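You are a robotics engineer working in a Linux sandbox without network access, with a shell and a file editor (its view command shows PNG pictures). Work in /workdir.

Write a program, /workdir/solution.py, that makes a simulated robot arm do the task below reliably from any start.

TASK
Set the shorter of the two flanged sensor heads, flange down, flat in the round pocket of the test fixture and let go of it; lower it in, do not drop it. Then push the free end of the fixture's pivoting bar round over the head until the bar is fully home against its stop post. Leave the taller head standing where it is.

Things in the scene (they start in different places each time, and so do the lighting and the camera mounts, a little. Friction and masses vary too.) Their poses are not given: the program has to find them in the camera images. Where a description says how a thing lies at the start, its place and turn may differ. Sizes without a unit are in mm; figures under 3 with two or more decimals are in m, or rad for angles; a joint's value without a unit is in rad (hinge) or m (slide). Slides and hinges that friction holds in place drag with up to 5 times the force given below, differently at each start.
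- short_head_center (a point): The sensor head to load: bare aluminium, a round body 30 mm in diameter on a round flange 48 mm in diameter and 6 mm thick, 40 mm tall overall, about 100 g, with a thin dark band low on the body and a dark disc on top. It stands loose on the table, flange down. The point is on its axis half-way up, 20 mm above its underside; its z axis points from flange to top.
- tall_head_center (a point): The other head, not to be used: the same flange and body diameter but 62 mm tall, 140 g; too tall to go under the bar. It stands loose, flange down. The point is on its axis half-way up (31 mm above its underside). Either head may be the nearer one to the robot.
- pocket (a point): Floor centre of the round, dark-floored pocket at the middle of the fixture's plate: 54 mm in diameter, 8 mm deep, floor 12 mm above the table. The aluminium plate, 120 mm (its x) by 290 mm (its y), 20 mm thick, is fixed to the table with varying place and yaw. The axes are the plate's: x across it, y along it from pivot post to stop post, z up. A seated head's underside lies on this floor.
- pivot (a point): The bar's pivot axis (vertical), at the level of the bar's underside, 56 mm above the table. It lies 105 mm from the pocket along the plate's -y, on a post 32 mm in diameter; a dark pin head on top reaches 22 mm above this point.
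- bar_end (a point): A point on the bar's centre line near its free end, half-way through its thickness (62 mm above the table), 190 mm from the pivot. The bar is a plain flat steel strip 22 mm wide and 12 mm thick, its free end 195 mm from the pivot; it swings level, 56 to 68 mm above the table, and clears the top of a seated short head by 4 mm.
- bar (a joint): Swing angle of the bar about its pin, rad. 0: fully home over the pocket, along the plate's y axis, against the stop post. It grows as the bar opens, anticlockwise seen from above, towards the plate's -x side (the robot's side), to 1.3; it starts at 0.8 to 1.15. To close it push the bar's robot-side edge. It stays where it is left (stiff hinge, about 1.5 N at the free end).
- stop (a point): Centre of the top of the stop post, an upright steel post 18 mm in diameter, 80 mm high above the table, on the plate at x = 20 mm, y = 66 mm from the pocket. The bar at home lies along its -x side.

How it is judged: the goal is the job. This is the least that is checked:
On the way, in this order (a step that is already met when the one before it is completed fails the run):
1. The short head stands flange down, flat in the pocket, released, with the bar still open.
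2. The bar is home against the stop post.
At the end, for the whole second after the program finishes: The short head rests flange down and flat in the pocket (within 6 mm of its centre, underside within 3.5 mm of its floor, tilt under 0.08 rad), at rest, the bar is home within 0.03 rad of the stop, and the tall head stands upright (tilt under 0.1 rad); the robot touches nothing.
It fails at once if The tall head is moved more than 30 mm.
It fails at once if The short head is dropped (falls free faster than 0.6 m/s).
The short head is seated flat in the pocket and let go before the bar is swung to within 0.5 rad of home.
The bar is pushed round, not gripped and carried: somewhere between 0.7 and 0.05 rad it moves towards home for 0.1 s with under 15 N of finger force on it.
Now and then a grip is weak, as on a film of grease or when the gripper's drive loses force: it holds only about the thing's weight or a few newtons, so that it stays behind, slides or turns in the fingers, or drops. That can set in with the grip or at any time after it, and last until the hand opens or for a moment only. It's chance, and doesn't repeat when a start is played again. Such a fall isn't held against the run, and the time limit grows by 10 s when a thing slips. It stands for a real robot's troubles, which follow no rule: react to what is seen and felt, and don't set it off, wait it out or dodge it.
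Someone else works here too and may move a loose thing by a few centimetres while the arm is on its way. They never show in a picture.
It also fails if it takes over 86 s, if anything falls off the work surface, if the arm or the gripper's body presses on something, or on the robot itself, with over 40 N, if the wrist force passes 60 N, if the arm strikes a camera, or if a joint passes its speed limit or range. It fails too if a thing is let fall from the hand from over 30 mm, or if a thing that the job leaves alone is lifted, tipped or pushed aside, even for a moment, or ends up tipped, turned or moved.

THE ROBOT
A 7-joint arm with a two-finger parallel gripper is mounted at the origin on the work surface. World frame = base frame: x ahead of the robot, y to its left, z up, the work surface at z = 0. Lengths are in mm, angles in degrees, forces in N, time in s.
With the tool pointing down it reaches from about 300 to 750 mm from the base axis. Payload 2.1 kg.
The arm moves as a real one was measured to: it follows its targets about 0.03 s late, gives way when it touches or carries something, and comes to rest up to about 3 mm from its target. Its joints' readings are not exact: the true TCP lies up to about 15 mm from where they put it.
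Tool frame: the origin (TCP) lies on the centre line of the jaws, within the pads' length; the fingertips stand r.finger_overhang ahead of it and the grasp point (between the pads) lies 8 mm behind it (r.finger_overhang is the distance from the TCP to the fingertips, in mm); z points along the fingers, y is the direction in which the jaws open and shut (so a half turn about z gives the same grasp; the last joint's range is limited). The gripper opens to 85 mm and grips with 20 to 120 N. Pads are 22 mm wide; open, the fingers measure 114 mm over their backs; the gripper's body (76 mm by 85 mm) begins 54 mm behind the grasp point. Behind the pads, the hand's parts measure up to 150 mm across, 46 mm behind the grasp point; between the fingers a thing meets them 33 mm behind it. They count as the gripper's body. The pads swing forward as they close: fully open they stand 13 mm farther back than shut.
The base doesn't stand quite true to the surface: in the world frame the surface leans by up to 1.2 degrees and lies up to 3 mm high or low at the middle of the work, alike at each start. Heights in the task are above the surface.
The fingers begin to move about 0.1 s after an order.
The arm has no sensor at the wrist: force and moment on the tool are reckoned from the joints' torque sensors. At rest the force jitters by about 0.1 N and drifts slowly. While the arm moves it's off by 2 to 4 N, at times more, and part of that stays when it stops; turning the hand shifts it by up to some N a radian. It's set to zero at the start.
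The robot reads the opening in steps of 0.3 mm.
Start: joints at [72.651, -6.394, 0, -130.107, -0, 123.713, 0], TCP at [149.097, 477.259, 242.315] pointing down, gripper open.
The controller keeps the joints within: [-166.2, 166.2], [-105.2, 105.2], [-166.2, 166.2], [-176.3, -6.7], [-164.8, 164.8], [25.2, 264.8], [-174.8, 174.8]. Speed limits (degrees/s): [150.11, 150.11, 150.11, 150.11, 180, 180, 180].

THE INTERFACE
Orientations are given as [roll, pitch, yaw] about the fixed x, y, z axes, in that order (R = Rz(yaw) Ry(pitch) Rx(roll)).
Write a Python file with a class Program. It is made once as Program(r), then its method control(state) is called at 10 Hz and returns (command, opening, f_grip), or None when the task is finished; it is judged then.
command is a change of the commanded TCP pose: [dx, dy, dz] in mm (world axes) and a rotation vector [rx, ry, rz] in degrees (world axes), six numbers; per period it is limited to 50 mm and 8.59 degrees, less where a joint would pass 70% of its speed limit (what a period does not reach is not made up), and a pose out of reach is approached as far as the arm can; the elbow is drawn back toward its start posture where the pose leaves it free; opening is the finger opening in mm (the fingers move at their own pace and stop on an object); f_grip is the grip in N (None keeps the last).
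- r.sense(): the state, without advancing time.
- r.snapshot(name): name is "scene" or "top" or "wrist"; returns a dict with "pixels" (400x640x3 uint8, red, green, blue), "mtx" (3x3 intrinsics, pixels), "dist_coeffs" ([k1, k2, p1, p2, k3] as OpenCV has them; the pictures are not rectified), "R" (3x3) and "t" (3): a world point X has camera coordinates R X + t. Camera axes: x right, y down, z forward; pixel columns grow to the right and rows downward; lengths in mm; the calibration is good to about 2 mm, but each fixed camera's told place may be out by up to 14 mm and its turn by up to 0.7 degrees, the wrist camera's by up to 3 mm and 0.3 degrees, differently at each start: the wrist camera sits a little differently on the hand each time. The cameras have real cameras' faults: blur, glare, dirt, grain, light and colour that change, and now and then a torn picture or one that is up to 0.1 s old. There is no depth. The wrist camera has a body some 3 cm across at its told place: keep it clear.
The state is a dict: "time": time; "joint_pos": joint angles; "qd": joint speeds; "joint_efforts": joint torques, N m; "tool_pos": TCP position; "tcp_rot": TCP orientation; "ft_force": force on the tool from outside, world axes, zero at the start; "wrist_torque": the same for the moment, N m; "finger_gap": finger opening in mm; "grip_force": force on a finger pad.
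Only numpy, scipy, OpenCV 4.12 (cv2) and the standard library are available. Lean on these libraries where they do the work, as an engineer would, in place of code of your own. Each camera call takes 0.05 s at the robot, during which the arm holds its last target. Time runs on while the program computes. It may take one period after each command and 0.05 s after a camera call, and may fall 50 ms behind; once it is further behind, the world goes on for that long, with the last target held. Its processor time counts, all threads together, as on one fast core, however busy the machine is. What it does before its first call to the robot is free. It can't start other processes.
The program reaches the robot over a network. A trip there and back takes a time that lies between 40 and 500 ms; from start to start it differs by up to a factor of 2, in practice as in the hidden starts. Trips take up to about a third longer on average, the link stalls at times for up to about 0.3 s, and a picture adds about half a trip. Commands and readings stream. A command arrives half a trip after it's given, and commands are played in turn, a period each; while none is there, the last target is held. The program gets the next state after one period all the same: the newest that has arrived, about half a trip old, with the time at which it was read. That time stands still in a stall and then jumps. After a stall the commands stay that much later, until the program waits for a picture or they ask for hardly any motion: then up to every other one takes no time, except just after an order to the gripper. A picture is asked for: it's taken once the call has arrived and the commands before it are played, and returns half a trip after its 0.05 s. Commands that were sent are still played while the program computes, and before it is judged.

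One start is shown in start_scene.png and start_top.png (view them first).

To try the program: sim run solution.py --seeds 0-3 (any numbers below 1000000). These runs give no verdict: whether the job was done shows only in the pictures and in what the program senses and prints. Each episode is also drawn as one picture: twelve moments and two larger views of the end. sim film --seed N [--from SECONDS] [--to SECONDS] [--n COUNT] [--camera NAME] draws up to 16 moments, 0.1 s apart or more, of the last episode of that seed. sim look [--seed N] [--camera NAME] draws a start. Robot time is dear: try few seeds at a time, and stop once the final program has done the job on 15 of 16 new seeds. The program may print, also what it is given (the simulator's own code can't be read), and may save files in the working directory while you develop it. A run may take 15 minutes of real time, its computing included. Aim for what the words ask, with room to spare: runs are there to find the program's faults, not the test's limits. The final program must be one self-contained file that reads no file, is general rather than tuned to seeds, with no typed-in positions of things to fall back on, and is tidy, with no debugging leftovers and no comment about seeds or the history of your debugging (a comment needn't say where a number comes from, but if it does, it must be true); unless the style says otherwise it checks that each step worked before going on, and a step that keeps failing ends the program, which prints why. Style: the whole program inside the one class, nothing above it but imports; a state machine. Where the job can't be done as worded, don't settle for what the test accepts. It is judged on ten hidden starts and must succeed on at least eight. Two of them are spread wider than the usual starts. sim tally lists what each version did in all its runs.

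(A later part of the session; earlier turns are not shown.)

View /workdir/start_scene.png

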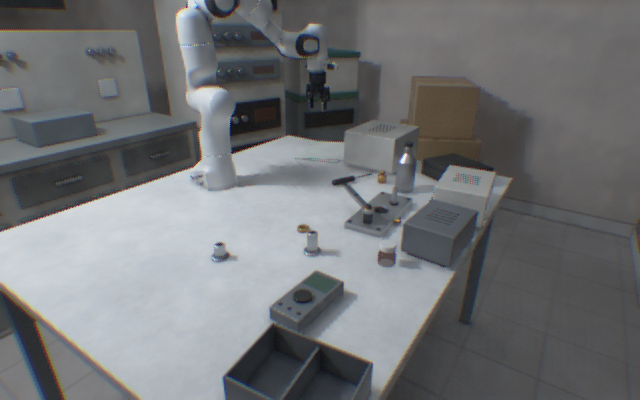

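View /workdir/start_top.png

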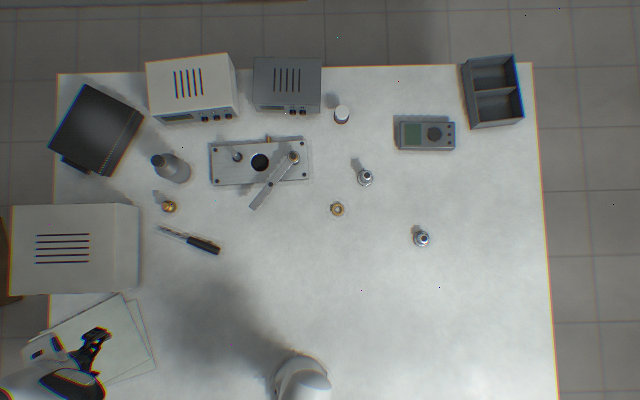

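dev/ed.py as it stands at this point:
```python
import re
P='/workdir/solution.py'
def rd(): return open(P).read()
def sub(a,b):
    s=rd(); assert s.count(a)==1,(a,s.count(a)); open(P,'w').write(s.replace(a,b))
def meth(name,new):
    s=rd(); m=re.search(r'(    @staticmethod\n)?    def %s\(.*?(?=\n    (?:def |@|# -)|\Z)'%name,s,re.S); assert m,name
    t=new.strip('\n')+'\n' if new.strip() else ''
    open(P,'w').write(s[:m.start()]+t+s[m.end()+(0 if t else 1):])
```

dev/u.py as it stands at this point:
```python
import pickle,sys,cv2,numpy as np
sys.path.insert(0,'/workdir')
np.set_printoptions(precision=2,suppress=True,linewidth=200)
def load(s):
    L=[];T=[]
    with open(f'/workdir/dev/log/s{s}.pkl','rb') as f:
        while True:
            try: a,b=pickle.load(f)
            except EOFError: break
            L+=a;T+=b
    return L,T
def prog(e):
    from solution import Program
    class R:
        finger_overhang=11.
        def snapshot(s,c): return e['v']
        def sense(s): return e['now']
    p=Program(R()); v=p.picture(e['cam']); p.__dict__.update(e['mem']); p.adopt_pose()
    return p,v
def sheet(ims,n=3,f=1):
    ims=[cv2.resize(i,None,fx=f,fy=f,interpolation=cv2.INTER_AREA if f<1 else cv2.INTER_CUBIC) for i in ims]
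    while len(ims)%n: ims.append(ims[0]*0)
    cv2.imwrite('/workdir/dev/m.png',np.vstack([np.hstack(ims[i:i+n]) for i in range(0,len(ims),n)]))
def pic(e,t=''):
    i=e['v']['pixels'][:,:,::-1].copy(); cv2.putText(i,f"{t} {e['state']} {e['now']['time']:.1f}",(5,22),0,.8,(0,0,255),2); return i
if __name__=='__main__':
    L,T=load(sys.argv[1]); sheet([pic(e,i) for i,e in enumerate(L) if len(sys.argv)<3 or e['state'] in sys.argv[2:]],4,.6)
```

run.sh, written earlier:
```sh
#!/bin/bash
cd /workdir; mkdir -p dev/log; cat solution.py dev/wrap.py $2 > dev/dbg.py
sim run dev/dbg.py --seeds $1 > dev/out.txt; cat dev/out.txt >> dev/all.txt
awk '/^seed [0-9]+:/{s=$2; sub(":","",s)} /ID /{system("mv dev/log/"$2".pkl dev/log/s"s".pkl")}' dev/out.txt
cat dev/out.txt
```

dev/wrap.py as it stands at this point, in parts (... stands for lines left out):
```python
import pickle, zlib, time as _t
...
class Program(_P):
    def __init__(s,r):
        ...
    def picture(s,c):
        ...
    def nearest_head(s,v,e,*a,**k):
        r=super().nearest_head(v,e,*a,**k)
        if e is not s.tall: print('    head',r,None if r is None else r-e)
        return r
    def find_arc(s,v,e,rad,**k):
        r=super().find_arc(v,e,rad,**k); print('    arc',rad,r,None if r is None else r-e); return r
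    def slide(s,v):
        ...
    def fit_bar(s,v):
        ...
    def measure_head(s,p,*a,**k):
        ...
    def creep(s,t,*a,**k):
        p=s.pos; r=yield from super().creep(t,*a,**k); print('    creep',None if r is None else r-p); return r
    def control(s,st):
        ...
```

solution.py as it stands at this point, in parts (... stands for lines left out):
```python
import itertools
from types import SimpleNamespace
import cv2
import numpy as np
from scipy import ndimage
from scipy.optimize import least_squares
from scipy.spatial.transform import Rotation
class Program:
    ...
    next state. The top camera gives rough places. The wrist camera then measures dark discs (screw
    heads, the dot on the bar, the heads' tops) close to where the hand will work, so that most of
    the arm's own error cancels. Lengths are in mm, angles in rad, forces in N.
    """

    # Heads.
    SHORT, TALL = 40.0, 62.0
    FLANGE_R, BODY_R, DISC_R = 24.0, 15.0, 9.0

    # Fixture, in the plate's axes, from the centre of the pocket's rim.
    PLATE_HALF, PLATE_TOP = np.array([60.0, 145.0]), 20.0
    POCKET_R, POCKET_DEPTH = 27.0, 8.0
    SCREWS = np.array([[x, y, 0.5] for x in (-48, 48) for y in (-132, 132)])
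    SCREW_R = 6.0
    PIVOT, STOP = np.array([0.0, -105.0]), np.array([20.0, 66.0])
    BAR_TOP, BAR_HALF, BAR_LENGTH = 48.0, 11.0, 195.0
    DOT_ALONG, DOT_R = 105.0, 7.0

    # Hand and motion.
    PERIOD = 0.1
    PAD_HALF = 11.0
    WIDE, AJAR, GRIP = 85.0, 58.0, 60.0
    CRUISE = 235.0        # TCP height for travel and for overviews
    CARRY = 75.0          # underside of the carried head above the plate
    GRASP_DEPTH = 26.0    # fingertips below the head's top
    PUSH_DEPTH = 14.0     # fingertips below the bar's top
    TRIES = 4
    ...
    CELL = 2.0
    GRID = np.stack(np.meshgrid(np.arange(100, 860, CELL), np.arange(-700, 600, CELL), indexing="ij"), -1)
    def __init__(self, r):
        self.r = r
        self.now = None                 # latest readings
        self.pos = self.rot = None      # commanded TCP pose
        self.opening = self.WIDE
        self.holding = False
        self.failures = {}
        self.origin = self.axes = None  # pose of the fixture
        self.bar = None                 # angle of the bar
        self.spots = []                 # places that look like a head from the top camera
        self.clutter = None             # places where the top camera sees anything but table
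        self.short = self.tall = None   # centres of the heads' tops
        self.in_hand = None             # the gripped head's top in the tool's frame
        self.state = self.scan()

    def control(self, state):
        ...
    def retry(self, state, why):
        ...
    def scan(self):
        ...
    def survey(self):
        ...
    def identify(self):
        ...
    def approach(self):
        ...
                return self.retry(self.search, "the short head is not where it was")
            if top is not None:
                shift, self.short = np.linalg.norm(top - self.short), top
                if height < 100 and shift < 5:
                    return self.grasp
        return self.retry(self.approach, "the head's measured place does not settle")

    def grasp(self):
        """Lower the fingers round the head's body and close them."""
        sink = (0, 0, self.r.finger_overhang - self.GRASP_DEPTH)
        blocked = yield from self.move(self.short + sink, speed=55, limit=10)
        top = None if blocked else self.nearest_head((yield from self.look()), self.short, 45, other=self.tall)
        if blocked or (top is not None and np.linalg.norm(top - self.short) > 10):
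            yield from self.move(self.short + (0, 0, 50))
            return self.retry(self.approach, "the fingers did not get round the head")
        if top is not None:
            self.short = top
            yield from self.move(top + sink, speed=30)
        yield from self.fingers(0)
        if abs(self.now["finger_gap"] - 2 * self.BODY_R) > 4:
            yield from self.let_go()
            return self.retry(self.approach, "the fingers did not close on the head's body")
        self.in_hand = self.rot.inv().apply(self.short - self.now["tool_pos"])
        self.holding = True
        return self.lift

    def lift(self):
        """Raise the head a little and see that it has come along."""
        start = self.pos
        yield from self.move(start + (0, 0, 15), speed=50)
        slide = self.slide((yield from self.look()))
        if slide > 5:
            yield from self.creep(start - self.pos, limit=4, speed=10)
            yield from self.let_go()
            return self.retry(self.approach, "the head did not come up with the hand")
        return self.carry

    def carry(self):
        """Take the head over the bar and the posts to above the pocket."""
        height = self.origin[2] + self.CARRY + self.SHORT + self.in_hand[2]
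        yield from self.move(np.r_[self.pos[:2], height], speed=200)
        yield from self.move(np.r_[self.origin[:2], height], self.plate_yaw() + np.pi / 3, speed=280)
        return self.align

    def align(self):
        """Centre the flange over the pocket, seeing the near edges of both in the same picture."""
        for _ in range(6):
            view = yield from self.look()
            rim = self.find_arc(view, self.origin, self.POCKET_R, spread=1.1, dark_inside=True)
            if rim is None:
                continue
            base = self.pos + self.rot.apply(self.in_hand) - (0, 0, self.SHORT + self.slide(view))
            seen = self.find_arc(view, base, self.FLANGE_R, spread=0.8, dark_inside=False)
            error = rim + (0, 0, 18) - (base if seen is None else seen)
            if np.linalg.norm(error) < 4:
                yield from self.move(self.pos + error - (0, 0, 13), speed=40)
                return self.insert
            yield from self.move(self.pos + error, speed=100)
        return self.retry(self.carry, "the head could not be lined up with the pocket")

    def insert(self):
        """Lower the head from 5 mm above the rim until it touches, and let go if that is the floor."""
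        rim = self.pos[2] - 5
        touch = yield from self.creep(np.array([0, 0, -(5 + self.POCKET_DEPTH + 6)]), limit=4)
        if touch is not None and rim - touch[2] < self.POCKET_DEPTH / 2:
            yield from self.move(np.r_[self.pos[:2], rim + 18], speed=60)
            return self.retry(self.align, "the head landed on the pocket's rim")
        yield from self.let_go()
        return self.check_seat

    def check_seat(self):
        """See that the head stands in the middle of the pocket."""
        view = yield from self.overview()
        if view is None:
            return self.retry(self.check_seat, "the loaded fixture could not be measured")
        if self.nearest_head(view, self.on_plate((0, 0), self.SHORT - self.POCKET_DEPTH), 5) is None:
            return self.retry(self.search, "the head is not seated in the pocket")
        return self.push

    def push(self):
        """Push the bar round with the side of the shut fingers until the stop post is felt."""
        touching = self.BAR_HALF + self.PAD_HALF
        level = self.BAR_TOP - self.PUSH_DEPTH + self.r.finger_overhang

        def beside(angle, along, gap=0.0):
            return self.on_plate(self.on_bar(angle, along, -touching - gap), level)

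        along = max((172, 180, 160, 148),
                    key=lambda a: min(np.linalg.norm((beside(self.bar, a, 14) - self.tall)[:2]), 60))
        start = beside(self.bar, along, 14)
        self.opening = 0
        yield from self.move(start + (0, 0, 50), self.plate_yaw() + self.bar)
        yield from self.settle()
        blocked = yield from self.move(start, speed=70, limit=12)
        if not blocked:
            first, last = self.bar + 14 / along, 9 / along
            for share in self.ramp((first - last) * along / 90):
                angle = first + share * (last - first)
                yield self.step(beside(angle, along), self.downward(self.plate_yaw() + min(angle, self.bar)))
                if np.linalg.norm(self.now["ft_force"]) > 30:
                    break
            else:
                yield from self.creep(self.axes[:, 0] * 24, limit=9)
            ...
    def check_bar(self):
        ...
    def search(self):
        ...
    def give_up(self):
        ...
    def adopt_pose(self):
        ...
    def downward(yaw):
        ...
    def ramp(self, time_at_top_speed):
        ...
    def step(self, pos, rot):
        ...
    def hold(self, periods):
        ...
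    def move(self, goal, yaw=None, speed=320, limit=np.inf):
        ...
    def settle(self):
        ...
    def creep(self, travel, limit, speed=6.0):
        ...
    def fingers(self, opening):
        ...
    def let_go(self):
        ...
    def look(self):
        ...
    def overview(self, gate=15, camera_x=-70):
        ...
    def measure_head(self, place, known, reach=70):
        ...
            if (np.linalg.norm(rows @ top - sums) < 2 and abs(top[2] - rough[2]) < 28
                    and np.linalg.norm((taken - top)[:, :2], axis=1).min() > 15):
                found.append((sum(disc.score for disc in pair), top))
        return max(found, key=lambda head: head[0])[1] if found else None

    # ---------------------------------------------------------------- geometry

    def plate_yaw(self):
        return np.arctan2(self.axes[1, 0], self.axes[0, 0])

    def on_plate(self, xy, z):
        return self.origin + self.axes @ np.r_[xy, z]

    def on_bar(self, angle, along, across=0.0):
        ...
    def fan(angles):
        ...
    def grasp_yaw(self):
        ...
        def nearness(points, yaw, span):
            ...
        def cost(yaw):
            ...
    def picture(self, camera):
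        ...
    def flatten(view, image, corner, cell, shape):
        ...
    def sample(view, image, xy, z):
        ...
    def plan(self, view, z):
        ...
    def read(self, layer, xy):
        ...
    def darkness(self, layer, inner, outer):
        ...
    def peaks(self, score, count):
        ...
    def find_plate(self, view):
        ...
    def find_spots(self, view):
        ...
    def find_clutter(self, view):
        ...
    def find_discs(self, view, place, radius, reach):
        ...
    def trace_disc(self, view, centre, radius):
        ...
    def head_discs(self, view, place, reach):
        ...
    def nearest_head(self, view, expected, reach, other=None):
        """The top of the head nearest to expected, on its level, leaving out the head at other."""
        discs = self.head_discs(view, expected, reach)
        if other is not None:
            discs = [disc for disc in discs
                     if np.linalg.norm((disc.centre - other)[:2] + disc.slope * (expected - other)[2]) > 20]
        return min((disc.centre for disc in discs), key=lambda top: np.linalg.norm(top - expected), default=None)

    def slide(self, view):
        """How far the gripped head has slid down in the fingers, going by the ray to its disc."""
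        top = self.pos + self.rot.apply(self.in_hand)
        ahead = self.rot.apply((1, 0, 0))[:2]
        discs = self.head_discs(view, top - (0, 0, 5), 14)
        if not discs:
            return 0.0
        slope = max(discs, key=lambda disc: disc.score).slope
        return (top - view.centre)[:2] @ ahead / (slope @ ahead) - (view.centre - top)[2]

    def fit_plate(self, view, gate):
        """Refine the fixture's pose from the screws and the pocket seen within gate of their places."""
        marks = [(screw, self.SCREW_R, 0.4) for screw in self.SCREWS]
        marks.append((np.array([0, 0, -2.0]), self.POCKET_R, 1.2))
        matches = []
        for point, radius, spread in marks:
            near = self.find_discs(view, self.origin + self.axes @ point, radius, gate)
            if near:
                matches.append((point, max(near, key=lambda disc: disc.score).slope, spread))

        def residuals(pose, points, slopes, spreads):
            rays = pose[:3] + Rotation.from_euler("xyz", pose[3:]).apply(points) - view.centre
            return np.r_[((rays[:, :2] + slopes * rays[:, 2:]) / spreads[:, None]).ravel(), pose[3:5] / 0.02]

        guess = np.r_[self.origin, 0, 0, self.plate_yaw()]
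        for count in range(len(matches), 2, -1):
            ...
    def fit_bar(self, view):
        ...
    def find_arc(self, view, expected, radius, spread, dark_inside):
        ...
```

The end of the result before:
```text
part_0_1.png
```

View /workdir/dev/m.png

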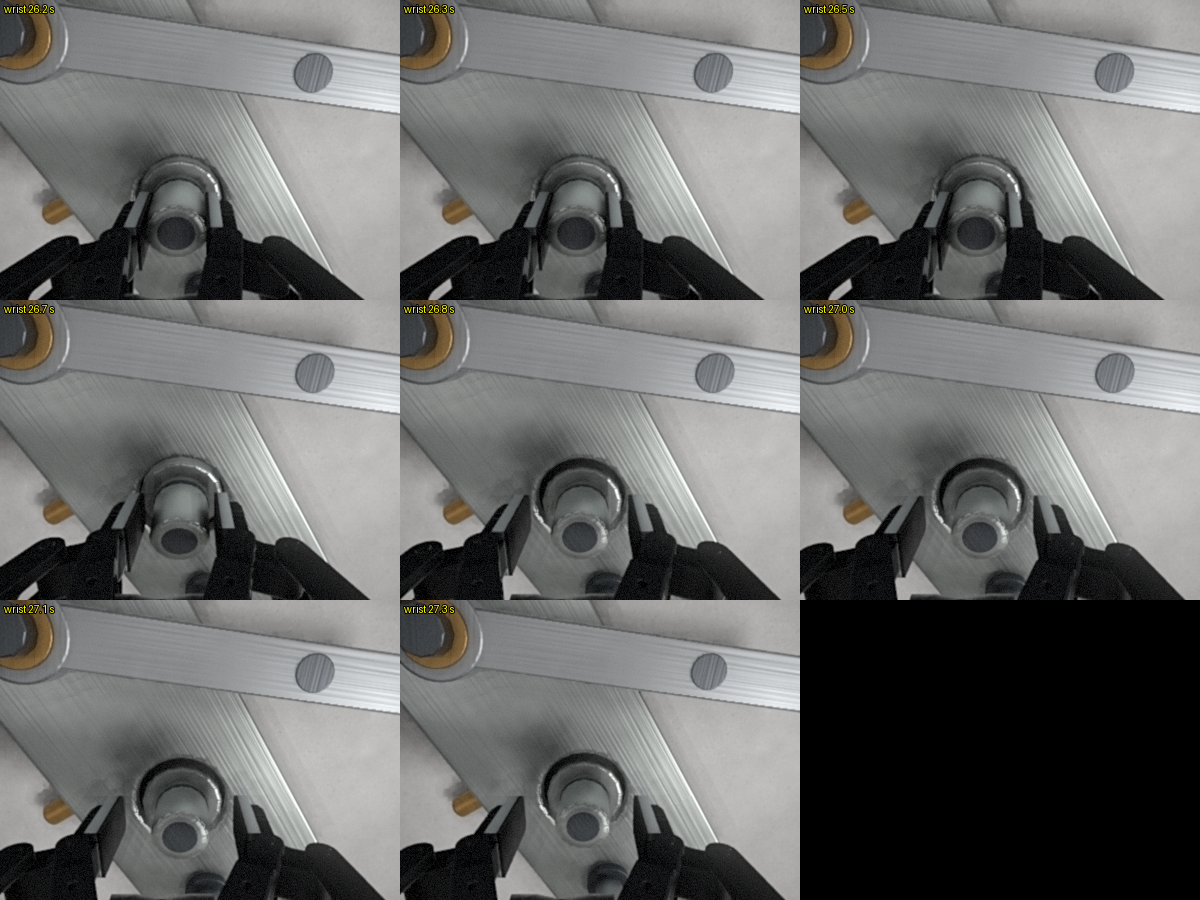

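```bash
cd /workdir/dev; python3 - <<'E'
from ed import *
sub("for y in (-132, 132)","for y in (-133, 133)")
sub("""    FLANGE_R, BODY_R, DISC_R = 24.0, 15.0, 9.0
""","""    FLANGE_R, BODY_R, DISC_R = 24.0, 15.0, 9.0
    FLANGE_TOP, BAND_TOP = 6.0, 12.0
""")
sub("""    TRIES = 4
""","""    REST = 20.0           # this far off the pocket's centre a head stands firmly on the plate
    TRIES = 4
""")
sub("""        self.in_hand = None             # the gripped head's top in the tool's frame
""","""        self.in_hand = None             # centre of the gripped head's underside, in the tool's frame
        self.rim = None                 # centre of the pocket's rim, seen from the placing posture
        self.rim_height = None          # TCP height at which the gripped head touches the plate
        self.aim = np.zeros(3)          # correction after landing on the rim
""")
meth('grasp','''
    def grasp(self):
        """Lower the fingers round the head's body and close them."""
        sink = (0, 0, self.r.finger_overhang - self.GRASP_DEPTH)
        band = None
        if not (yield from self.move(self.short + sink, speed=55, limit=10)):
            band = self.find_band((yield from self.look()), self.short - (0, 0, self.SHORT))
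        if band is None:
            yield from self.move(self.short + (0, 0, 50))
            return self.retry(self.approach, "the fingers did not get round the head")
        self.short = np.r_[band[:2], self.short[2]]
        yield from self.move(self.short + sink, speed=30)
        yield from self.fingers(0)
        if abs(self.now["finger_gap"] - 2 * self.BODY_R) > 4:
            yield from self.let_go()
            return self.retry(self.approach, "the fingers did not close on the head's body")
        self.in_hand = self.rot.inv().apply(self.short - (0, 0, self.SHORT) - self.now["tool_pos"])
        self.holding = True
        return self.lift
''')
sub("self.creep(start - self.pos, limit=4, speed=10)","self.creep(start - self.pos, limit=4)")
meth('carry','''
    def carry(self):
        """Take the head over the bar and the posts and find the pocket's rim from above it."""
        yaw = self.plate_yaw() + np.pi / 3
        height = self.origin[2] + self.CARRY + self.in_hand[2]
        yield from self.move(np.r_[self.pos[:2], height], speed=200)
        yield from self.move(np.r_[self.origin[:2] + self.REST * self.fan(yaw), height], yaw, speed=280)
        view = yield from self.look()
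        self.rim = self.find_rim(view, self.origin, reach=10)
        if self.rim is None:
            return self.retry(self.carry, "the pocket is not in sight")
        self.in_hand[2] += max(self.slide(view), 0)
        return self.touch_down

    def touch_down(self):
        """Feel the plate's height with the head, which stands half over the pocket."""
        above = self.rim + self.rot.apply((self.REST, 0, 0) - self.in_hand) + (0, 0, 7)
        yield from self.move(above, speed=110)
        touch = yield from self.creep(np.array([0, 0, -28.0]), limit=4)
        if touch is None:
            return self.retry(self.carry, "the plate was not felt")
        self.rim_height = touch[2]
        return self.align
''')
meth('align','''
    def align(self):
        """Measure flange and rim side by side on one level, then centre the head just above the pocket."""
        view = yield from self.look()
        expected = np.r_[self.held_base()[:2], self.rim[2]]
        rim = self.find_rim(view, self.rim, reach=3)
        flange = self.find_arc(view, expected, [self.FLANGE_R], 1.1, reach=10)
        band = self.find_band(view, expected)
        seen = [base for base in (flange, band) if base is not None] or [expected]
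        base = np.mean(seen, 0)
        hang = self.rim_height - self.rim[2] - self.r.finger_overhang
        if np.linalg.norm(seen[0] - seen[-1]) > 4 or hang > self.SHORT - self.GRASP_DEPTH + 9:
            self.short = base + (0, 0, self.SHORT)
            yield from self.let_go()
            return self.retry(self.approach, "the head has shifted in the fingers")
        shift = (self.rim if rim is None else (self.rim + 2 * rim) / 3) - base + self.aim
        goal = np.r_[(self.pos + shift)[:2], self.rim_height + 4]
        yield from self.move(np.r_[self.pos[:2], goal[2] + 1])
        yield from self.move(goal, speed=50)
        return self.insert
''')
meth('insert','''
    def insert(self):
        """Lower the head until it touches, and let go only if it has gone down to the pocket's floor."""
        touch = yield from self.creep(np.array([0, 0, -self.POCKET_DEPTH - 16]), limit=4)
        if touch is not None and self.rim_height - touch[2] < self.POCKET_DEPTH - 2.5:
            yield from self.move(self.pos + (0, 0, 10))
            return self.retry(self.touch_down, "the head landed on the pocket's rim")
        yield from self.let_go()
        return self.check_seat
''')
meth('check_seat','''
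    def check_seat(self):
        """See that the head stands in the pocket with its top straight above its flange."""
        view = yield from self.overview()
        if view is None:
            return self.retry(self.check_seat, "the loaded fixture could not be measured")
        self.short = self.on_plate((0, 0), self.SHORT - self.POCKET_DEPTH)
        top = self.nearest_head(view, self.short, 5.5)
        flange = self.find_arc(view, self.on_plate((0, 0), self.FLANGE_TOP - self.POCKET_DEPTH),
                               self.FLANGE_R - np.array([0, 0.5, 1]), 2.2, reach=5)
        if top is None or (flange is not None and np.linalg.norm(((top - flange) @ self.axes)[:2]) > 3):
            return self.retry(self.search, "the head is not seated in the pocket")
        return self.push
''')
sub("self.creep(self.axes[:, 0] * 24, limit=9)","self.creep(self.axes[:, 0] * 28, limit=6)")
sub("9 / along\n","5 / along\n")
meth('creep','''
    def creep(self, travel, limit, speed=10.0):
        """Move slowly until the arm is held up by more than limit; return where, or None if it never is."""
        line = self.pos
        yield from self.settle()
        length = np.linalg.norm(travel)
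        way, past = travel / length, [self.now]
        steps = int(length / (speed * self.PERIOD))
        for count in range(steps + 6):
            stray = self.now["tool_pos"] - line
            stray -= way * (stray @ way)
            advance = way * speed * self.PERIOD * (count < steps)
            yield self.step(self.pos + advance - 0.12 * stray, self.rot)
            past.append(self.now)
            touch = np.array(self.now["tool_pos"])
            earlier = [state for state in past if state["time"] < self.now["time"] - 0.18]
            stalled = earlier and (touch - earlier[-1]["tool_pos"]) @ way < 0.1 * speed
            if stalled and (past[0]["ft_force"] - self.now["ft_force"]) @ way > limit:
                yield self.step(self.pos - way * max((self.pos - touch) @ way - 1, 0), self.rot)
                return touch
        return None
''')
sub('''    def plate_yaw(self):''','''    def held_base(self):
        return self.pos + self.rot.apply(self.in_hand)

    def plate_yaw(self):''')
meth('slide','''
    def slide(self, view):
        """How far the gripped head has slid down in the fingers, going by the ray to its band."""
        base, ahead = self.held_base(), self.rot.apply((1, 0, 0))
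        seen = self.find_band(view, base - 2 * ahead)
        if seen is None:
            return 0.0
        ray = seen + (0, 0, self.BAND_TOP) - self.BODY_R * ahead - view.centre
        return (seen - base) @ ahead * ray[2] / (ray @ ahead)
''')
meth('find_arc','''
    def find_band(self, view, base):
        """Centre of a head's underside near base, going by the upper edge of its dark band."""
        band = self.find_arc(view, base + (0, 0, self.BAND_TOP), [self.BODY_R], 1.0, reach=7)
        return None if band is None else band - (0, 0, self.BAND_TOP)

    def find_rim(self, view, expected, reach):
        """Centre of the pocket's rim; its bevel may look dark or light, so the radius is left open."""
        return self.find_arc(view, expected, self.POCKET_R + np.arange(-0.5, 1.6, 0.5), 1.75, reach, dark_side=-1)

    def find_arc(self, view, expected, radii, spread, reach, dark_side=1):
        """Centre of a level circle, dark outside (1) or inside (-1), from its arc that faces the camera."""
        bearing = np.arctan2(*(view.centre - expected)[1::-1])
        rays = self.fan(bearing + np.linspace(-spread, spread, 33))
        centre = expected[:2]
        for span, pitch, sizes in ((reach, 0.8, [np.median(radii)]), (1.5, 0.3, radii)):
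            offsets = np.arange(-span, span + pitch / 2, pitch)
            trials = np.r_[centre, 0] + list(itertools.product(offsets, offsets, sizes))
            dark, light = (self.sample(view, view.grey, trials[:, None, :2] + (trials[:, None, 2:] + side) * rays,
                                       expected[2]) for side in (0.7 * dark_side, -0.7 * dark_side))
            contrast = np.log((light + 25) / (dark + 25))
            best = np.tanh(np.maximum(contrast, 0) / 0.5).mean(1).argmax()
            centre = trials[best, :2]
        return np.r_[centre, expected[2]] if np.median(contrast[best]) > 0.08 else None
''')
E
python3 - <<'E'
s=open('wrap.py').read()
s=s.replace("def find_arc(s,v,e,rad,**k)","def find_arc(s,v,e,rad,*a,**k)").replace("find_arc(v,e,rad,**k); print('    arc',rad,r,None if r is None else r-e)","find_arc(v,e,rad,*a,**k); print('    arc',rad[0],None if r is None else s.rot.inv().apply(r-e)[:2])")
s=s.replace("print('    creep',None if r is None else r-p)","print('    creep',None if r is None else (r-p, (r-s.origin)@s.axes))")
open('wrap.py','w').write(s)
E
python3 -c "
from u import *
for s in (1,2):
  L,T=load(s)
  for n,st,p,o in T:
    if n=='insert' and 25.3+2.5*(s-1)<st['time']<26.5+2.5*(s-1): print(st['time'],st['ft_force'],st['wrist_torque'])
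"; ./run.sh 0-3
```

```text
25.3417 [1.78 2.56 0.66] [ 0.15 -0.12 -0.06]
25.4333 [1.65 1.98 0.64] [ 0.14 -0.12 -0.06]
25.5417 [ 1.74  1.93 -0.53] [ 0.06 -0.09 -0.07]
25.6417 [ 1.85  1.69 -0.56] [ 0.04 -0.08 -0.09]
25.7417 [2.79 1.84 0.21] [ 0.1  -0.14 -0.16]
25.8417 [2.27 2.68 1.12] [ 0.1  -0.08 -0.1 ]
25.9417 [1.84 2.74 1.83] [ 0.08 -0.03 -0.07]
26.0417 [1.83 2.03 2.94] [ 0.05  0.04 -0.13]
26.1417 [0.95 1.95 3.54] [ 0.01  0.15 -0.08]
26.2417 [0.96 2.37 4.52] [-0.01  0.22 -0.1 ]
26.3333 [1.5  2.27 5.28] [-0.03  0.2  -0.15]
26.4417 [0.65 1.78 6.3 ] [-0.07  0.28 -0.11]
27.85 [-0.32 -1.63  0.17] [-0.01 -0.1  -0.12]
27.9583 [ 0.01 -0.95  0.37] [-0.04 -0.12 -0.06]
28.0583 [ 0.7  -0.38 -0.85] [-0.   -0.    0.01]
28.1417 [1.24 0.04 0.27] [-0.07 -0.05  0.06]
28.2583 [ 0.09 -1.21  0.35] [-0.02 -0.11 -0.08]
28.3583 [-0.5  -1.18  3.07] [-0.06  0.03 -0.07]
28.4583 [-0.01 -1.42  3.22] [-0.04  0.07 -0.06]
28.5583 [ 0.11 -1.72  3.82] [-0.05  0.09 -0.09]
28.6583 [ 0.07 -1.78  3.7 ] [-0.04  0.11 -0.08]
28.75 [ 0.11 -1.75  3.75] [-0.04  0.11 -0.08]
28.8583 [ 0.19 -1.76  3.95] [-0.04  0.1  -0.07]
28.9583 [ 0.1  -1.73  3.98] [-0.04  0.12 -0.08]
seed 0: ran (46.86 s, 0.11 s of it while the program computed)
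  peaks (forces smoothed over 0.04 s; joint_speed as a share of its limit): {'wrist_N': 9.33, 'joint_speed': 0.41}
  printed:
    0.0 scan
    ID 8d31d9c8
    0.0 survey
        plate [647.5 161.7  24.8] [-0.6 -1.3 -1.9] bar True 1.083
    3.7 identify
        tri [ 646. -218.] [ 642.1 -218.7   70.2]
        tri [ 534. -278.] [ 536.3 -285.    47.8]
    10.1 approach
        head [ 534.6 -282.4   47.8] [-1.8  2.6  0. ]
        head [ 534.4 -281.3   47.8] [-0.2  1.1  0. ]
    13.7 grasp
        arc 15.0 [ 0.7 -0.4]
    17.2 lift
        arc 15.0 [ 1.9 -0.2]
        slide 0.2
    18.2 carry
        arc 26.5 [ 0.4 -3. ]
        arc 15.0 [1.6 0.2]
        slide 0.9
    22.4 touch_down
        creep (array([-0.2, -0.1, -9.9]), array([ 8.5, 18.5, 23.8]))
    26.0 align
        arc 26.5 [-0.5 -1.5]
        arc 24.0 [-1.   0.1]
        arc 15.0 [-0.8 -0.2]
    27.8 insert
        creep (array([ -0.3,  -0.2, -12. ]), array([-2.3,  2.1, 15.9]))
    31.8 check_seat
        plate [647.7 161.4  24.7] [-0.4 -1.6 -1.8] bar True 1.081
        head [646.7 160.9  56.7] [-0.2 -0.7  0. ]
        arc 24.0 [-1.2 -0.1]
    33.7 push
        creep (array([ 3.1, -0.7, -0.1]), array([-23.8,  65.7,  44.8]))
    43.8 check_bar
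        plate [647.8 161.8  24.8] [-1.5 -0.5 -2.1] bar True 0.011
    Done: the short head is seated and the bar is home.
seed 1: ran (45.39 s, 0.09 s of it while the program computed)
  peaks (forces smoothed over 0.04 s; joint_speed as a share of its limit): {'wrist_N': 17.95, 'joint_speed': 0.35}
  printed:
    0.0 scan
    ID 7b7a697b
    0.0 survey
        plate [639.   79.6  25.5] [-0.7 -0.9 24.8] bar True 0.903
    3.8 identify
        tri [ 598. -140.] [ 620.6 -164.5   45.5]
        tri [ 450. -274.] [ 464.8 -297.6   70.4]
    9.9 approach
        head [ 620.8 -162.7   45.5] [0.2 1.8 0. ]
        head [ 621.  -161.7   45.5] [0.3 1.  0. ]
    13.2 grasp
        arc 15.0 [ 1.  -0.1]
    16.9 lift
        arc 15.0 [2.6 2.7]
        slide -1.4
    17.9 carry
        arc 26.5 [ 1.6 -1.6]
        arc 15.0 [1.3 2.8]
        slide 1.8
    21.2 touch_down
        creep (array([  0.4,   0.1, -12.7]), array([10.8, 19.4, 21.8]))
    25.2 align
        arc 26.5 [ 1.3 -0.4]
        arc 24.0 [0.6 2. ]
        arc 15.0 [-1.2  2.7]
    27.0 insert
        creep (array([ -0.2,   0. , -11.5]), array([-1.6,  4.6, 14.3]))
    30.6 check_seat
        plate [639.1  78.8  25. ] [-0.7 -0.8 24.9] bar True 0.903
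        head [638.6  77.2  57. ] [ 0.1 -1.7  0. ]
        arc 24.0 [-1.7  1.2]
    32.5 push
        creep (array([3.6, 3.7, 0.6]), array([-22.2,  68.1,  45.6]))
    42.4 check_bar
        plate [639.2  78.4  24.7] [-0.7 -0.5 24.8] bar True 0.003
    Done: the short head is seated and the bar is home.
seed 2: ran (46.25 s, 0.17 s of it while the program computed)
  peaks (forces smoothed over 0.04 s; joint_speed as a share of its limit): {'wrist_N': 11.62, 'joint_speed': 0.33}; upsets: ['short_head was moved 19 mm at 11.6 s']
  printed:
    0.0 scan
    ID 2521af6a
    0.0 survey
        plate [610.1  75.1  23.6] [-0.4 -1.3  0.1] bar True 1.009
    3.8 identify
        tri [ 682. -154.] [ 678.5 -157.3   45.6]
        tri [ 508. -324.] [ 500.5 -324.9   69.9]
    9.8 approach
        head [ 693.2 -164.5   45.6] [14.6 -7.2  0. ]
        head [ 694.3 -164.1   45.6] [1.1 0.4 0. ]
    14.2 grasp
        arc 15.0 [ 0.6 -0. ]
    17.9 lift
        arc 15.0 [2.6 0.1]
        slide -1.4
    18.9 carry
        arc 26.5 [-0.1 -3. ]
        arc 15.0 [2.  0.9]
        slide -0.1
    22.0 touch_down
        creep (array([ 0.1,  0. , -9.9]), array([ 8.7, 18.9, 22.4]))
    25.6 align
        arc 26.5 [-0.  -0.8]
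        arc 24.0 [0.5 0.1]
        arc 15.0 [-0.6  0.2]
    27.6 insert
        creep (array([ -0.2,  -0.1, -11.8]), array([-2.5,  1.8, 14.6]))
    31.2 check_seat
        plate [610.4  74.7  23.5] [-0.4 -1.6  0.1] bar True 1.009
        head [608.7  73.4  55.5] [-0.7 -1.5  0. ]
        arc 24.0 [-1.   0.5]
    33.1 push
        creep (array([ 3.2, -0.7, -0.5]), array([-23.8,  65.6,  44.4]))
    43.2 check_bar
        plate [610.1  74.2  23.5] [-0.3 -1.   0.1] bar True -0.001
    Done: the short head is seated and the bar is home.
seed 3: ran (46.18 s, 0.1 s of it while the program computed)
  peaks (forces smoothed over 0.04 s; joint_speed as a share of its limit): {'wrist_N': 16.77, 'joint_speed': 0.31}; upsets: ['short_head was moved 25 mm at 5.5 s']
  printed:
    0.0 scan
    ID eab84939
    0.0 survey
        plate [573.2 122.5  24. ] [-0.8 -1.3 14.4] bar True 0.83
    3.6 identify
        tri [ 614. -236.] [ 614.9 -224.1   70. ]
        tri [ 552. -378.] [ 542.3 -349.3   48.8]
    10.0 approach
        head [ 543.1 -348.5   48.8] [0.8 0.8 0. ]
        head [ 543.2 -347.7   48.8] [0.1 0.8 0. ]
    13.0 grasp
        arc 15.0 [0.6 0.3]
    16.9 lift
        arc 15.0 [2.7 1. ]
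        slide -1.7
    17.9 carry
        arc 26.5 [0.1 0.1]
        arc 15.0 [2.1 1. ]
        slide -0.3
    22.2 touch_down
        creep (array([ 0.5,  0.2, -9.7]), array([12. , 17.4, 22.6]))
    26.0 align
        arc 26.5 [ 0.3 -1.5]
        arc 24.0 [0.7 1. ]
        arc 15.0 [-0.5  0.4]
    27.9 insert
        creep (array([ -0.2,   0. , -11.6]), array([-0.4,  1.2, 15.1]))
    31.5 check_seat
        plate [573.5 121.9  24.8] [-0.8 -1.  14.4] bar True 0.831
        head [573.5 121.3  56.8] [ 0.7 -1.   0. ]
        arc 24.0 [0.8 0.4]
    33.4 push
        creep (array([5.4, 2.2, 0.6]), array([-21.2,  67.1,  45.5]))
    43.1 check_bar
        plate [573.5 121.4  24.1] [-0.8 -0.9 14.4] bar True -0.0
    Done: the short head is seated and the bar is home.
seed 0 drawn, picture: /workdir/pics/film_10_0.png
seed 1 drawn, picture: /workdir/pics/film_10_1.png
seed 2 drawn, picture: /workdir/pics/film_10_2.png
seed 3 drawn, picture: /workdir/pics/film_10_3.png
4 run
```

```bash
cd /workdir/dev; python3 -c "
from u import *
for s in (0,3):
  L,T=load(s)
  for n,st,p,o in T:
    if n=='push' and st['time']>41-0.3*s: print(n,round(st['time'],2),st['tool_pos'],st['tool_pos']-p,st['ft_force'],round(st['grip_force'],1))
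"
```

View /workdir/pics/film_10_0.png

```text
push 41.04 [617.66 227.73  68.11] [-4.03 -1.11 -0.4 ] [ 1.   -4.85 -1.51] 1.0
push 41.14 [618.97 227.87  68.12] [-2.72 -0.97 -0.38] [ 2.32 -5.27 -1.68] 1.0
push 41.24 [619.32 227.93  68.13] [-3.37 -1.   -0.44] [ 2.52 -5.51 -2.77] 1.0
push 41.61 [619.4  227.93  68.11] [-4.29 -1.08 -0.53] [ 2.44 -5.11 -2.49] 1.0
push 41.72 [619.44 227.94  68.15] [-5.25 -1.16 -0.55] [ 2.2  -4.96 -3.08] 1.0
push 41.81 [619.85 227.95  68.16] [-5.85 -1.23 -0.6 ] [ 1.93 -5.38 -3.38] 1.0
push 41.92 [621.16 228.03  68.18] [-5.54 -1.23 -0.65] [ 2.23 -5.63 -2.81] 1.0
push 42.02 [622.27 228.08  68.2 ] [-5.43 -1.23 -0.69] [ 1.41 -5.63 -3.22] 1.0
push 42.12 [623.17 228.11  68.23] [-5.53 -1.24 -0.73] [ 1.4  -5.97 -3.17] 1.0
push 42.22 [624.13 228.15  68.25] [-5.57 -1.26 -0.78] [ 1.8  -6.31 -3.05] 1.0
push 42.32 [624.6  228.16  68.28] [-6.1  -1.28 -0.81] [-0.98 -7.46 -2.61] 1.9
push 42.42 [624.68 228.15  68.29] [-7.02 -1.34 -0.86] [-1.87 -6.92 -1.76] 2.5
push 42.52 [624.76 228.14  68.33] [-7.94 -1.38 -0.88] [-2.97 -6.99 -0.49] 3.0
push 42.62 [624.84 228.14  68.37] [-1.03 -1.6  -0.66] [-4.17 -7.38 -0.55] 3.7
push 42.72 [624.92 228.13  68.41] [ 0.16 -1.61 -0.62] [-4.78 -7.03 -0.81] 4.3
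push 42.82 [624.79 228.16  68.35] [ 2.8  -1.59 -0.67] [-2.84 -6.47 -0.01] 3.5
push 42.92 [624.46 228.32  68.31] [ 6.08 -1.44 -0.71] [ 1.95 -6.96 -1.67] 0.9
push 43.02 [624.11 229.61  68.79] [ 9.35 -0.16 -0.24] [ 3.54 -5.06 -1.51] 0.0
push 43.11 [621.96 230.24  69.22] [9.97 0.46 0.2 ] [ 4.96 -5.85 -0.34] 0.0
push 43.22 [618.01 229.87  69.19] [7.14 0.09 0.17] [ 4.77 -3.59 -1.07] 0.0
push 43.32 [614.21 229.78  69.12] [ 3.34  0.   -6.14] [ 5.12 -4.39 -1.  ] 0.0
push 43.42 [611.44 229.84  69.21] [  0.56   0.06 -20.93] [ 3.75 -4.14 -1.38] 0.0
push 43.52 [610.65 229.85  69.75] [ -0.22   0.07 -38.16] [ 4.3  -4.03 -1.75] 0.0
push 43.62 [611.89 230.26  75.26] [  1.02   0.48 -47.52] [ 4.32 -5.3  -3.59] 0.0
push 43.72 [611.9  230.32  91.06] [  1.03   0.54 -37.96] [ 2.77 -4.34 -3.73] 0.0
push 40.36 [525.37 178.77  68.85] [-6.53 -1.6   0.64] [-8.33 -3.95  1.04] 2.9
push 40.47 [525.37 178.77  68.86] [-7.5  -1.83  0.69] [-8.23 -3.97  1.06] 2.9
push 40.56 [525.62 178.86  68.86] [-8.22 -1.99  0.76] [-8.46 -4.02  1.08] 3.0
push 40.64 [526.47 179.16  68.86] [-8.35 -1.92  0.81] [-8.11 -2.98  1.12] 3.0
push 40.75 [527.75 179.65  68.86] [-8.04 -1.64  0.85] [-9.16 -1.62  1.61] 3.0
push 40.84 [528.61 179.96  68.86] [-8.16 -1.52  0.9 ] [-8.49 -1.65  2.18] 3.0
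push 40.95 [529.56 180.3   68.86] [-8.2  -1.38  0.95] [-7.24 -2.07  0.72] 3.0
push 41.07 [530.66 180.67  68.86] [-8.08 -1.19  0.99] [-8.02 -2.57  1.64] 3.1
push 41.16 [531.53 180.95  68.83] [-8.2  -1.08  1.01] [-7.99 -3.34  1.06] 3.1
push 41.25 [532.4  181.23  68.83] [-8.33 -0.98  1.04] [-7.55 -2.11  0.55] 3.1
push 41.37 [533.5  181.58  68.83] [-8.22 -0.79  1.07] [-5.38 -1.98 -0.15] 3.1
push 41.46 [534.38 181.85  68.82] [-8.33 -0.67  1.1 ] [-6.53 -2.27  0.37] 3.1
push 41.56 [535.07 182.06  68.8 ] [-8.64 -0.62  1.1 ] [-8.11 -2.23  2.06] 3.5
push 41.67 [535.17 182.07  68.87] [-9.53 -0.76  1.21] [-10.03  -1.99   2.21] 4.3
push 41.77 [535.24 182.08  68.9 ] [-10.45  -0.9    1.28] [-11.32  -2.62   2.58] 4.9
push 41.87 [535.32 182.08  68.93] [-11.37  -1.05   1.35] [-12.61  -3.3    4.41] 5.7
push 41.96 [535.39 182.09  68.95] [-1.44  1.49  1.55] [-14.54  -3.85   5.43] 6.3
push 42.07 [535.48 182.1   68.98] [-0.29  1.8   1.58] [-15.47  -5.07   5.31] 7.2
push 42.17 [535.53 182.1   69.  ] [2.43 2.57 1.6 ] [-16.32  -5.15   6.35] 7.9
push 42.27 [534.93 181.93  68.82] [5.3  3.4  1.42] [-5.44 -2.08  0.09] 2.1
push 42.36 [534.71 181.47  68.19] [8.56 3.93 0.8 ] [-0.57 -0.56 -1.69] 0.0
push 42.47 [533.63 179.2   66.54] [10.14  2.44 -0.86] [-0.21 -1.96 -3.1 ] 0.0
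push 42.57 [531.17 178.33  66.66] [ 8.75  1.88 -0.74] [ 1.94 -0.61 -1.08] 0.0
push 42.67 [527.13 177.84  67.49] [ 4.71  1.38 -6.14] [ 0.68 -1.11 -0.65] 0.0
push 42.77 [523.63 176.76  67.64] [  1.21   0.3  -20.88] [ 1.57 -0.78 -2.18] 0.0
push 42.86 [522.16 176.23  67.37] [ -0.26  -0.22 -38.91] [ 1.04 -2.16 -2.74] 0.0
push 42.97 [522.94 176.51  69.86] [  0.52   0.05 -51.29] [ 0.68 -2.14 -3.52] 0.0
push 43.06 [523.46 176.75  79.79] [  1.04   0.3  -47.61] [-0.38 -1.66 -4.12] 0.0
```

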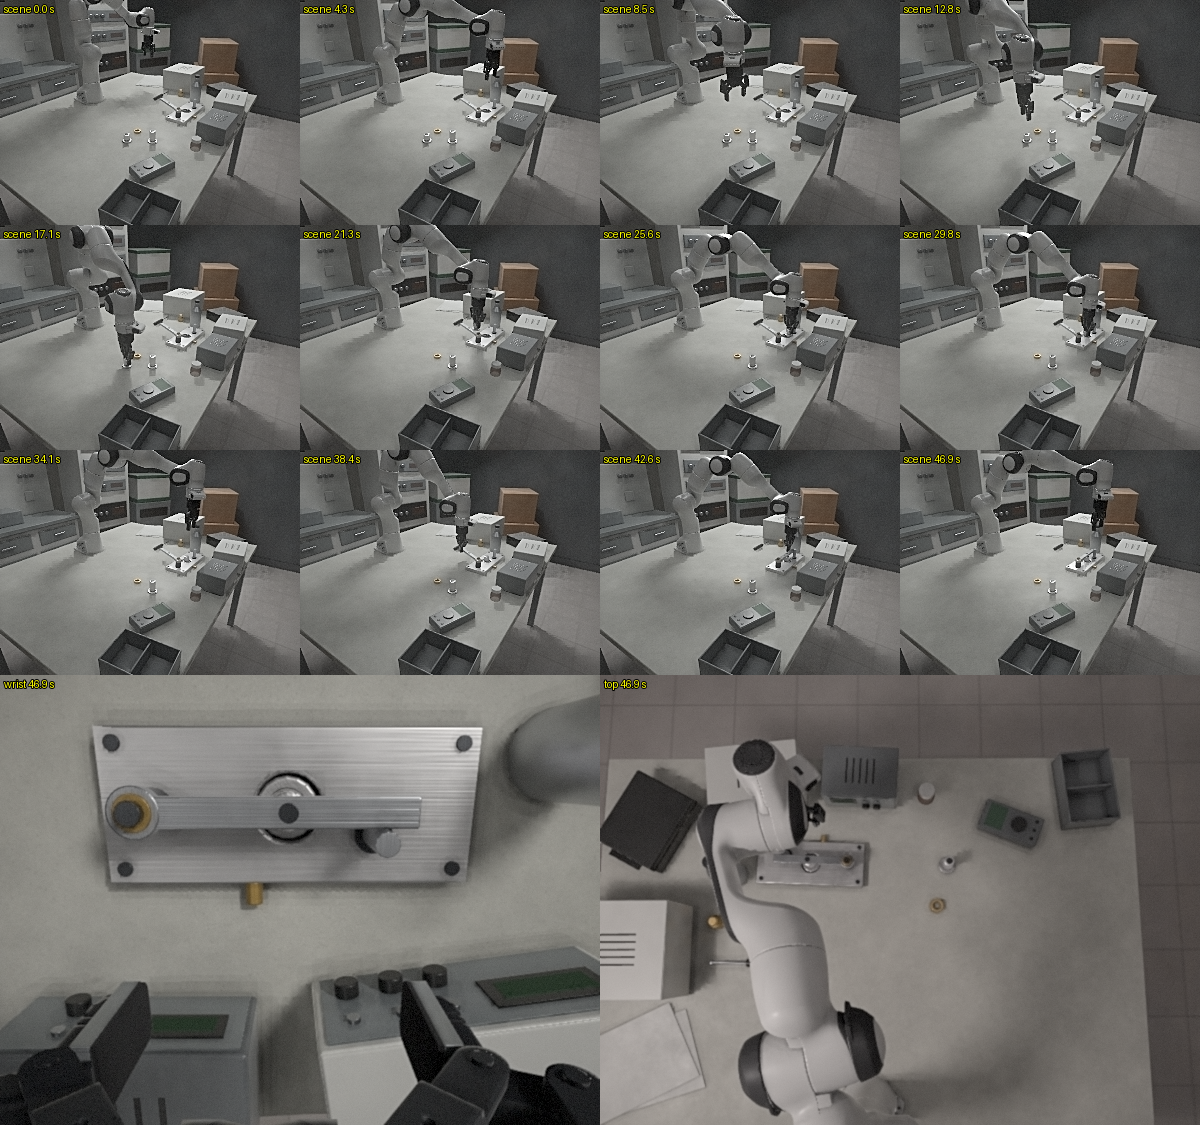

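```bash
cd /workdir/dev; python3 - <<'E'
from ed import *
sub("""        def residuals(pose, points, slopes, spreads):""","""        guess = np.r_[self.origin, Rotation.from_matrix(self.axes).as_euler("xyz")]

        def residuals(pose, points, slopes, spreads):""")
sub("""            return np.r_[((rays[:, :2] + slopes * rays[:, 2:]) / spreads[:, None]).ravel(), pose[3:5] / 0.02]

        guess = np.r_[self.origin, 0, 0, self.plate_yaw()]
""","""            misses = (rays[:, :2] + slopes * rays[:, 2:]) / spreads[:, None]
            return np.r_[misses.ravel(), (pose - guess)[3:5] / 0.008]

""")
sub("        self.aim = np.zeros(3)          # correction after landing on the rim\n","")
sub("""        shift = (self.rim if rim is None else (self.rim + 2 * rim) / 3) - base + self.aim
""","""        aim = self.rot.apply(self.AIMS[self.rim_landings % len(self.AIMS)])
        shift = (self.rim if rim is None else (self.rim + 2 * rim) / 3) + aim - base
""")
sub("""    TRIES = 4
""","""    AIMS = ((0, 0, 0), (2.5, 0, 0), (-1.5, 2.5, 0), (-1.5, -2.5, 0))  # tried in turn if the rim is met
    TRIES = 4
""")
sub("""        self.state = self.scan()
""","""        self.rim_landings = 0
        self.state = self.scan()
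""")
sub("""            yield from self.move(self.pos + (0, 0, 10))
""","""            self.rim_landings += 1
            yield from self.move(self.pos + (0, 0, 10))
""")
E
./run.sh 4-9 | grep -v -E "^    [0-9.]+ (scan|survey|grasp|lift|identify|push|insert)|ID"
```

```text
seed 4: ran (46.01 s, 0.12 s of it while the program computed)
  peaks (forces smoothed over 0.04 s; joint_speed as a share of its limit): {'wrist_N': 17.91, 'joint_speed': 0.34}
  printed:
        plate [658.9  22.9  23.4] [-0.5 -0.7  0.2] bar True 1.012
        tri [ 632. -240.] [ 646.  -243.2   67.9]
        tri [ 532. -270.] [ 551.7 -278.8   45.5]
    10.3 approach
        head [ 551.6 -278.7   45.5] [-0.   0.1  0. ]
        head [ 551.6 -277.8   45.5] [0.  0.9 0. ]
        arc 15.0 [0.5 0.1]
        arc 15.0 [2.5 0.9]
        slide -1.3
    18.1 carry
        arc 26.5 [-0.9 -0.6]
        arc 15.0 [2.  0.9]
        slide -0.1
    21.6 touch_down
        creep (array([ 0.2,  0.1, -8.6]), array([10.4, 16.8, 23.9]))
    25.2 align
        arc 26.5 [ 0.4 -1.1]
        arc 24.0 [0.  0.8]
        arc 15.0 [-0.2  0.9]
        creep (array([ -0.1,   0.1, -11.8]), array([-1.2,  0.6, 16. ]))
    30.8 check_seat
        plate [658.9  22.7  23.3] [-0.9 -1.   0.1] bar True 1.017
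        head [658.3  22.2  55.3] [-0.1 -1.   0. ]
        arc 24.0 [-0.7  0.7]
        creep (array([5.3, 0.8, 1.2]), array([-21.6,  67.1,  46.2]))
    43.0 check_bar
        plate [658.6  22.2  23.2] [-0.9 -1.2  0.1] bar True -0.0
    Done: the short head is seated and the bar is home.
seed 5: ran (53.78 s, 0.11 s of it while the program computed)
  peaks (forces smoothed over 0.04 s; joint_speed as a share of its limit): {'wrist_N': 12.9, 'joint_speed': 0.4}
  printed:
        plate [613.4 196.7  22.1] [-0.3 -0.8  5.7] bar True 0.819
        tri [ 674. -246.] [ 677.9 -244.1   70.7]
        tri [ 440. -312.] [ 448.1 -318.8   45.2]
    10.4 approach
        head [ 447.5 -321.2   45.2] [-0.6 -2.4  0. ]
        head [ 447.7 -320.    45.2] [0.2 1.1 0. ]
        arc 15.0 [1.4 0.4]
        arc 15.0 [ 2.3 -0.2]
        slide -0.8
    18.5 carry
        arc 26.5 [-2.8  0.2]
        arc 15.0 [1.3 0.5]
        slide 1.6
    23.1 touch_down
        creep (array([  0.3,   0.1, -15. ]), array([10.1, 14.4, 18.9]))
    27.1 align
        arc 26.5 [-0.1 -0.6]
        arc 24.0 [-1.  -0.5]
        arc 15.0 [-3.2  0.2]
        creep (array([-0. ,  0.6, -7.7]), array([ 0.5, -0.4, 15.3]))
    Trying again: the head landed on the pocket's rim.
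    31.1 touch_down
        creep (array([  0.4,   0.3, -15.1]), array([10.2, 14.6, 18.9]))
    34.2 align
        arc 26.5 [-0.1 -0.6]
        arc 24.0 [ 1.3 -0.1]
        arc 15.0 [-1.1 -0.2]
        creep (array([ -0.2,  -0.1, -11.8]), array([ 0.3, -0.9, 11.1]))
    39.7 check_seat
        plate [613.5 196.6  22. ] [-0.4 -1.1  5.7] bar True 0.819
        head [614.  195.9  54. ] [ 1.1 -0.8  0. ]
        arc 24.0 [-0.   0.2]
        creep (array([6.6, 1.1, 0.5]), array([-20.3,  66.8,  45.3]))
    50.8 check_bar
        plate [613.3 196.   21.7] [-0.5 -1.3  5.6] bar True -0.004
    Done: the short head is seated and the bar is home.
seed 6: ran (50.07 s, 0.11 s of it while the program computed)
  peaks (forces smoothed over 0.04 s; joint_speed as a share of its limit): {'wrist_N': 18.44, 'joint_speed': 0.34}
  printed:
        plate [590.8 171.6  25.4] [-0.6 -0.5  8.4] bar True 1.146
        tri [ 436. -262.] [ 444.9 -257.1   69.3]
        tri [ 574. -270.] [ 584.6 -269.3   49.1]
    11.2 approach
        head [ 583.8 -268.5   49.1] [-0.8  0.9  0. ]
        head [ 584.  -267.5   49.1] [0.2 1.  0. ]
        arc 15.0 [0.7 0.1]
        arc 15.0 [ 2.4 -0.1]
        slide -1.0
    19.4 carry
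        arc 26.5 [-1.2 -1.1]
        arc 15.0 [ 1.9 -0. ]
        slide 0.2
    23.6 touch_down
        creep (array([ -0.1,   0. , -10.1]), array([ 9.3, 16.8, 22.9]))
    27.6 align
        arc 26.5 [-0.7 -1.3]
        arc 24.0 [-0.5 -0.2]
        arc 15.0 [-0.8 -0.3]
        creep (array([  0.1,   0.2, -12. ]), array([-1.1,  0.1, 14.8]))
    33.8 check_seat
        plate [591.1 171.3  25.4] [-0.8 -0.9  8.4] bar True 1.15
        head [590.7 170.2  57.4] [ 0.2 -1.5  0. ]
        arc 24.0 [-1.4  0.8]
        creep (array([4.5, 0.5, 1. ]), array([-22.4,  66.2,  45.9]))
    46.9 check_bar
        plate [590.9 171.1  24.9] [-1.  -1.   8.4] bar True 0.002
    Done: the short head is seated and the bar is home.
seed 7: ran (48.32 s, 0.11 s of it while the program computed)
  peaks (forces smoothed over 0.04 s; joint_speed as a share of its limit): {'wrist_N': 17.11, 'joint_speed': 0.34}
  printed:
        plate [593.  222.8  23.5] [-0.3 -0.8  4.3] bar True 0.905
        tri [ 446. -360.] [ 449.7 -358.5   69.4]
        tri [ 494. -182.] [ 500.7 -183.    46.2]
    11.4 approach
        head [ 500.9 -181.8   46.2] [0.1 1.2 0. ]
        head [ 500.7 -180.8   46.2] [-0.1  0.9  0. ]
        arc 15.0 [ 0.7 -0.3]
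        arc 15.0 [2.3 1.8]
        slide -0.8
    19.7 carry
        arc 26.5 [-0.4  0.3]
        arc 15.0 [2.  1.9]
        slide -0.1
    23.7 touch_down
        creep (array([ 0.3,  0.1, -9.1]), array([11.6, 16.6, 23.9]))
    27.5 align
        arc 26.5 [ 0.2 -2. ]
        arc 24.0 [1.  2.3]
        arc 15.0 [-0.4  1.6]
        creep (array([ -0.1,  -0.1, -11.9]), array([-1.8,  0.7, 16.1]))
    33.2 check_seat
        plate [593.2 222.5  23.5] [-0.5 -1.2  4.2] bar True 0.905
        head [592.5 221.1  55.4] [-0.  -1.7  0. ]
        arc 24.0 [0. 1.]
        creep (array([4.7, 0.3, 0.5]), array([-22.3,  66.2,  45.4]))
    45.1 check_bar
        plate [593.  222.   22.9] [-0.6 -1.5  4.1] bar True -0.004
    Done: the short head is seated and the bar is home.
seed 8: ran (61.78 s, 0.11 s of it while the program computed)
  peaks (forces smoothed over 0.04 s; joint_speed as a share of its limit): {'wrist_N': 17.98, 'joint_speed': 0.36}; upsets: ['short_head was moved 16 mm at 13.9 s']
  printed:
        plate [625.3 192.8  23.9] [-0.5 -0.5 20.1] bar True 1.106
        tri [ 404. -402.] [ 408.1 -401.7   47. ]
        tri [ 658. -306.] [ 659.3 -296.7   72.7]
    12.4 approach
        head [ 418.1 -387.5   47. ] [10.  14.2  0. ]
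        head [ 418.9 -387.3   47. ] [0.8 0.2 0. ]
        arc 15.0 [0.5 0.2]
        arc 15.0 [-2.3  0.6]
        slide 11.0
        creep (array([ -1.1,   1. , -13.1]), array([-393. , -473.8,    8.5]))
    Trying again: the head did not come up with the hand.
    24.7 approach
        head [ 419.4 -388.4   47. ] [ 0.  -0.9  0. ]
        head [ 419.8 -387.6   47. ] [0.4 0.8 0. ]
        arc 15.0 [1.  0.3]
        arc 15.0 [2.3 2.1]
        slide -0.7
    31.3 carry
        arc 26.5 [-0.2 -1. ]
        arc 15.0 [1.7 2. ]
        slide 0.8
    36.4 touch_down
        creep (array([  0.4,   0.2, -12.2]), array([10.6, 17.7, 21.4]))
    40.4 align
        arc 26.5 [ 0.8 -0.7]
        arc 24.0 [-1.2  1.7]
        arc 15.0 [-1.4  1.8]
        creep (array([ -0.2,   0. , -11.6]), array([-1.2,  3.2, 13.8]))
    45.9 check_seat
        plate [625.4 192.7  23.9] [-0.6 -0.9 20.1] bar True 1.106
        head [624.8 191.8  55.9] [-0.  -1.1  0. ]
        arc 24.0 [-0.8  1. ]
        creep (array([3.8, 2.7, 0.4]), array([-22.5,  67.5,  45.4]))
    58.5 check_bar
        plate [625.2 192.4  23.6] [-0.8 -0.9 20. ] bar True 0.002
    Done: the short head is seated and the bar is home.
seed 9: ran (46.7 s, 0.1 s of it while the program computed)
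  peaks (forces smoothed over 0.04 s; joint_speed as a share of its limit): {'wrist_N': 15.34, 'joint_speed': 0.37}; upsets: ['short_head was moved 22 mm at 11.3 s']
  printed:
        plate [594.4  39.9  24.7] [-0.5 -0.5 20. ] bar True 1.049
        tri [ 534. -128.] [ 527.7 -134.8   43.8]
        tri [ 512. -300.] [ 503.3 -304.7   70.3]
    9.6 approach
        head [ 507.6 -147.3   43.8] [-20.2 -12.5   0. ]
        head [ 507.5 -145.5   43.8] [-0.1  1.9  0. ]
        arc 15.0 [0.7 0.6]
        arc 15.0 [ 2.3 -0.4]
        slide -0.7
    18.5 carry
        arc 26.5 [-1.3 -1.1]
        arc 15.0 [0.6 0.4]
        slide 3.3
    21.4 touch_down
        creep (array([  0.1,  -0.1, -13.3]), array([ 9.4, 16. , 23. ]))
    25.4 align
        arc 26.5 [ 0.9 -0.5]
        arc 24.0 [ 1.1 -0.6]
        arc 15.0 [-0.9 -0.1]
        creep (array([ -0.2,   0.1, -11.8]), array([-0.6, -0.6, 15.1]))
    31.0 check_seat
        plate [594.6  39.5  25.2] [-0.7 -0.7 20. ] bar True 1.048
        head [594.   37.9  57.2] [-0.1 -1.9  0. ]
        arc 24.0 [-1.4  0.9]
        creep (array([5.9, 3.3, 0.1]), array([-20.3,  67.4,  45.1]))
    43.8 check_bar
        plate [594.4  39.2  25. ] [-0.9 -0.7 19.8] bar True -0.002
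    Done: the short head is seated and the bar is home.
seed 4 drawn, picture: /workdir/pics/film_16_4.png
seed 5 drawn, picture: /workdir/pics/film_16_5.png
seed 6 drawn, picture: /workdir/pics/film_16_6.png
seed 7 drawn, picture: /workdir/pics/film_16_7.png
seed 8 drawn, picture: /workdir/pics/film_16_8.png
seed 9 drawn, picture: /workdir/pics/film_16_9.png
6 run
```

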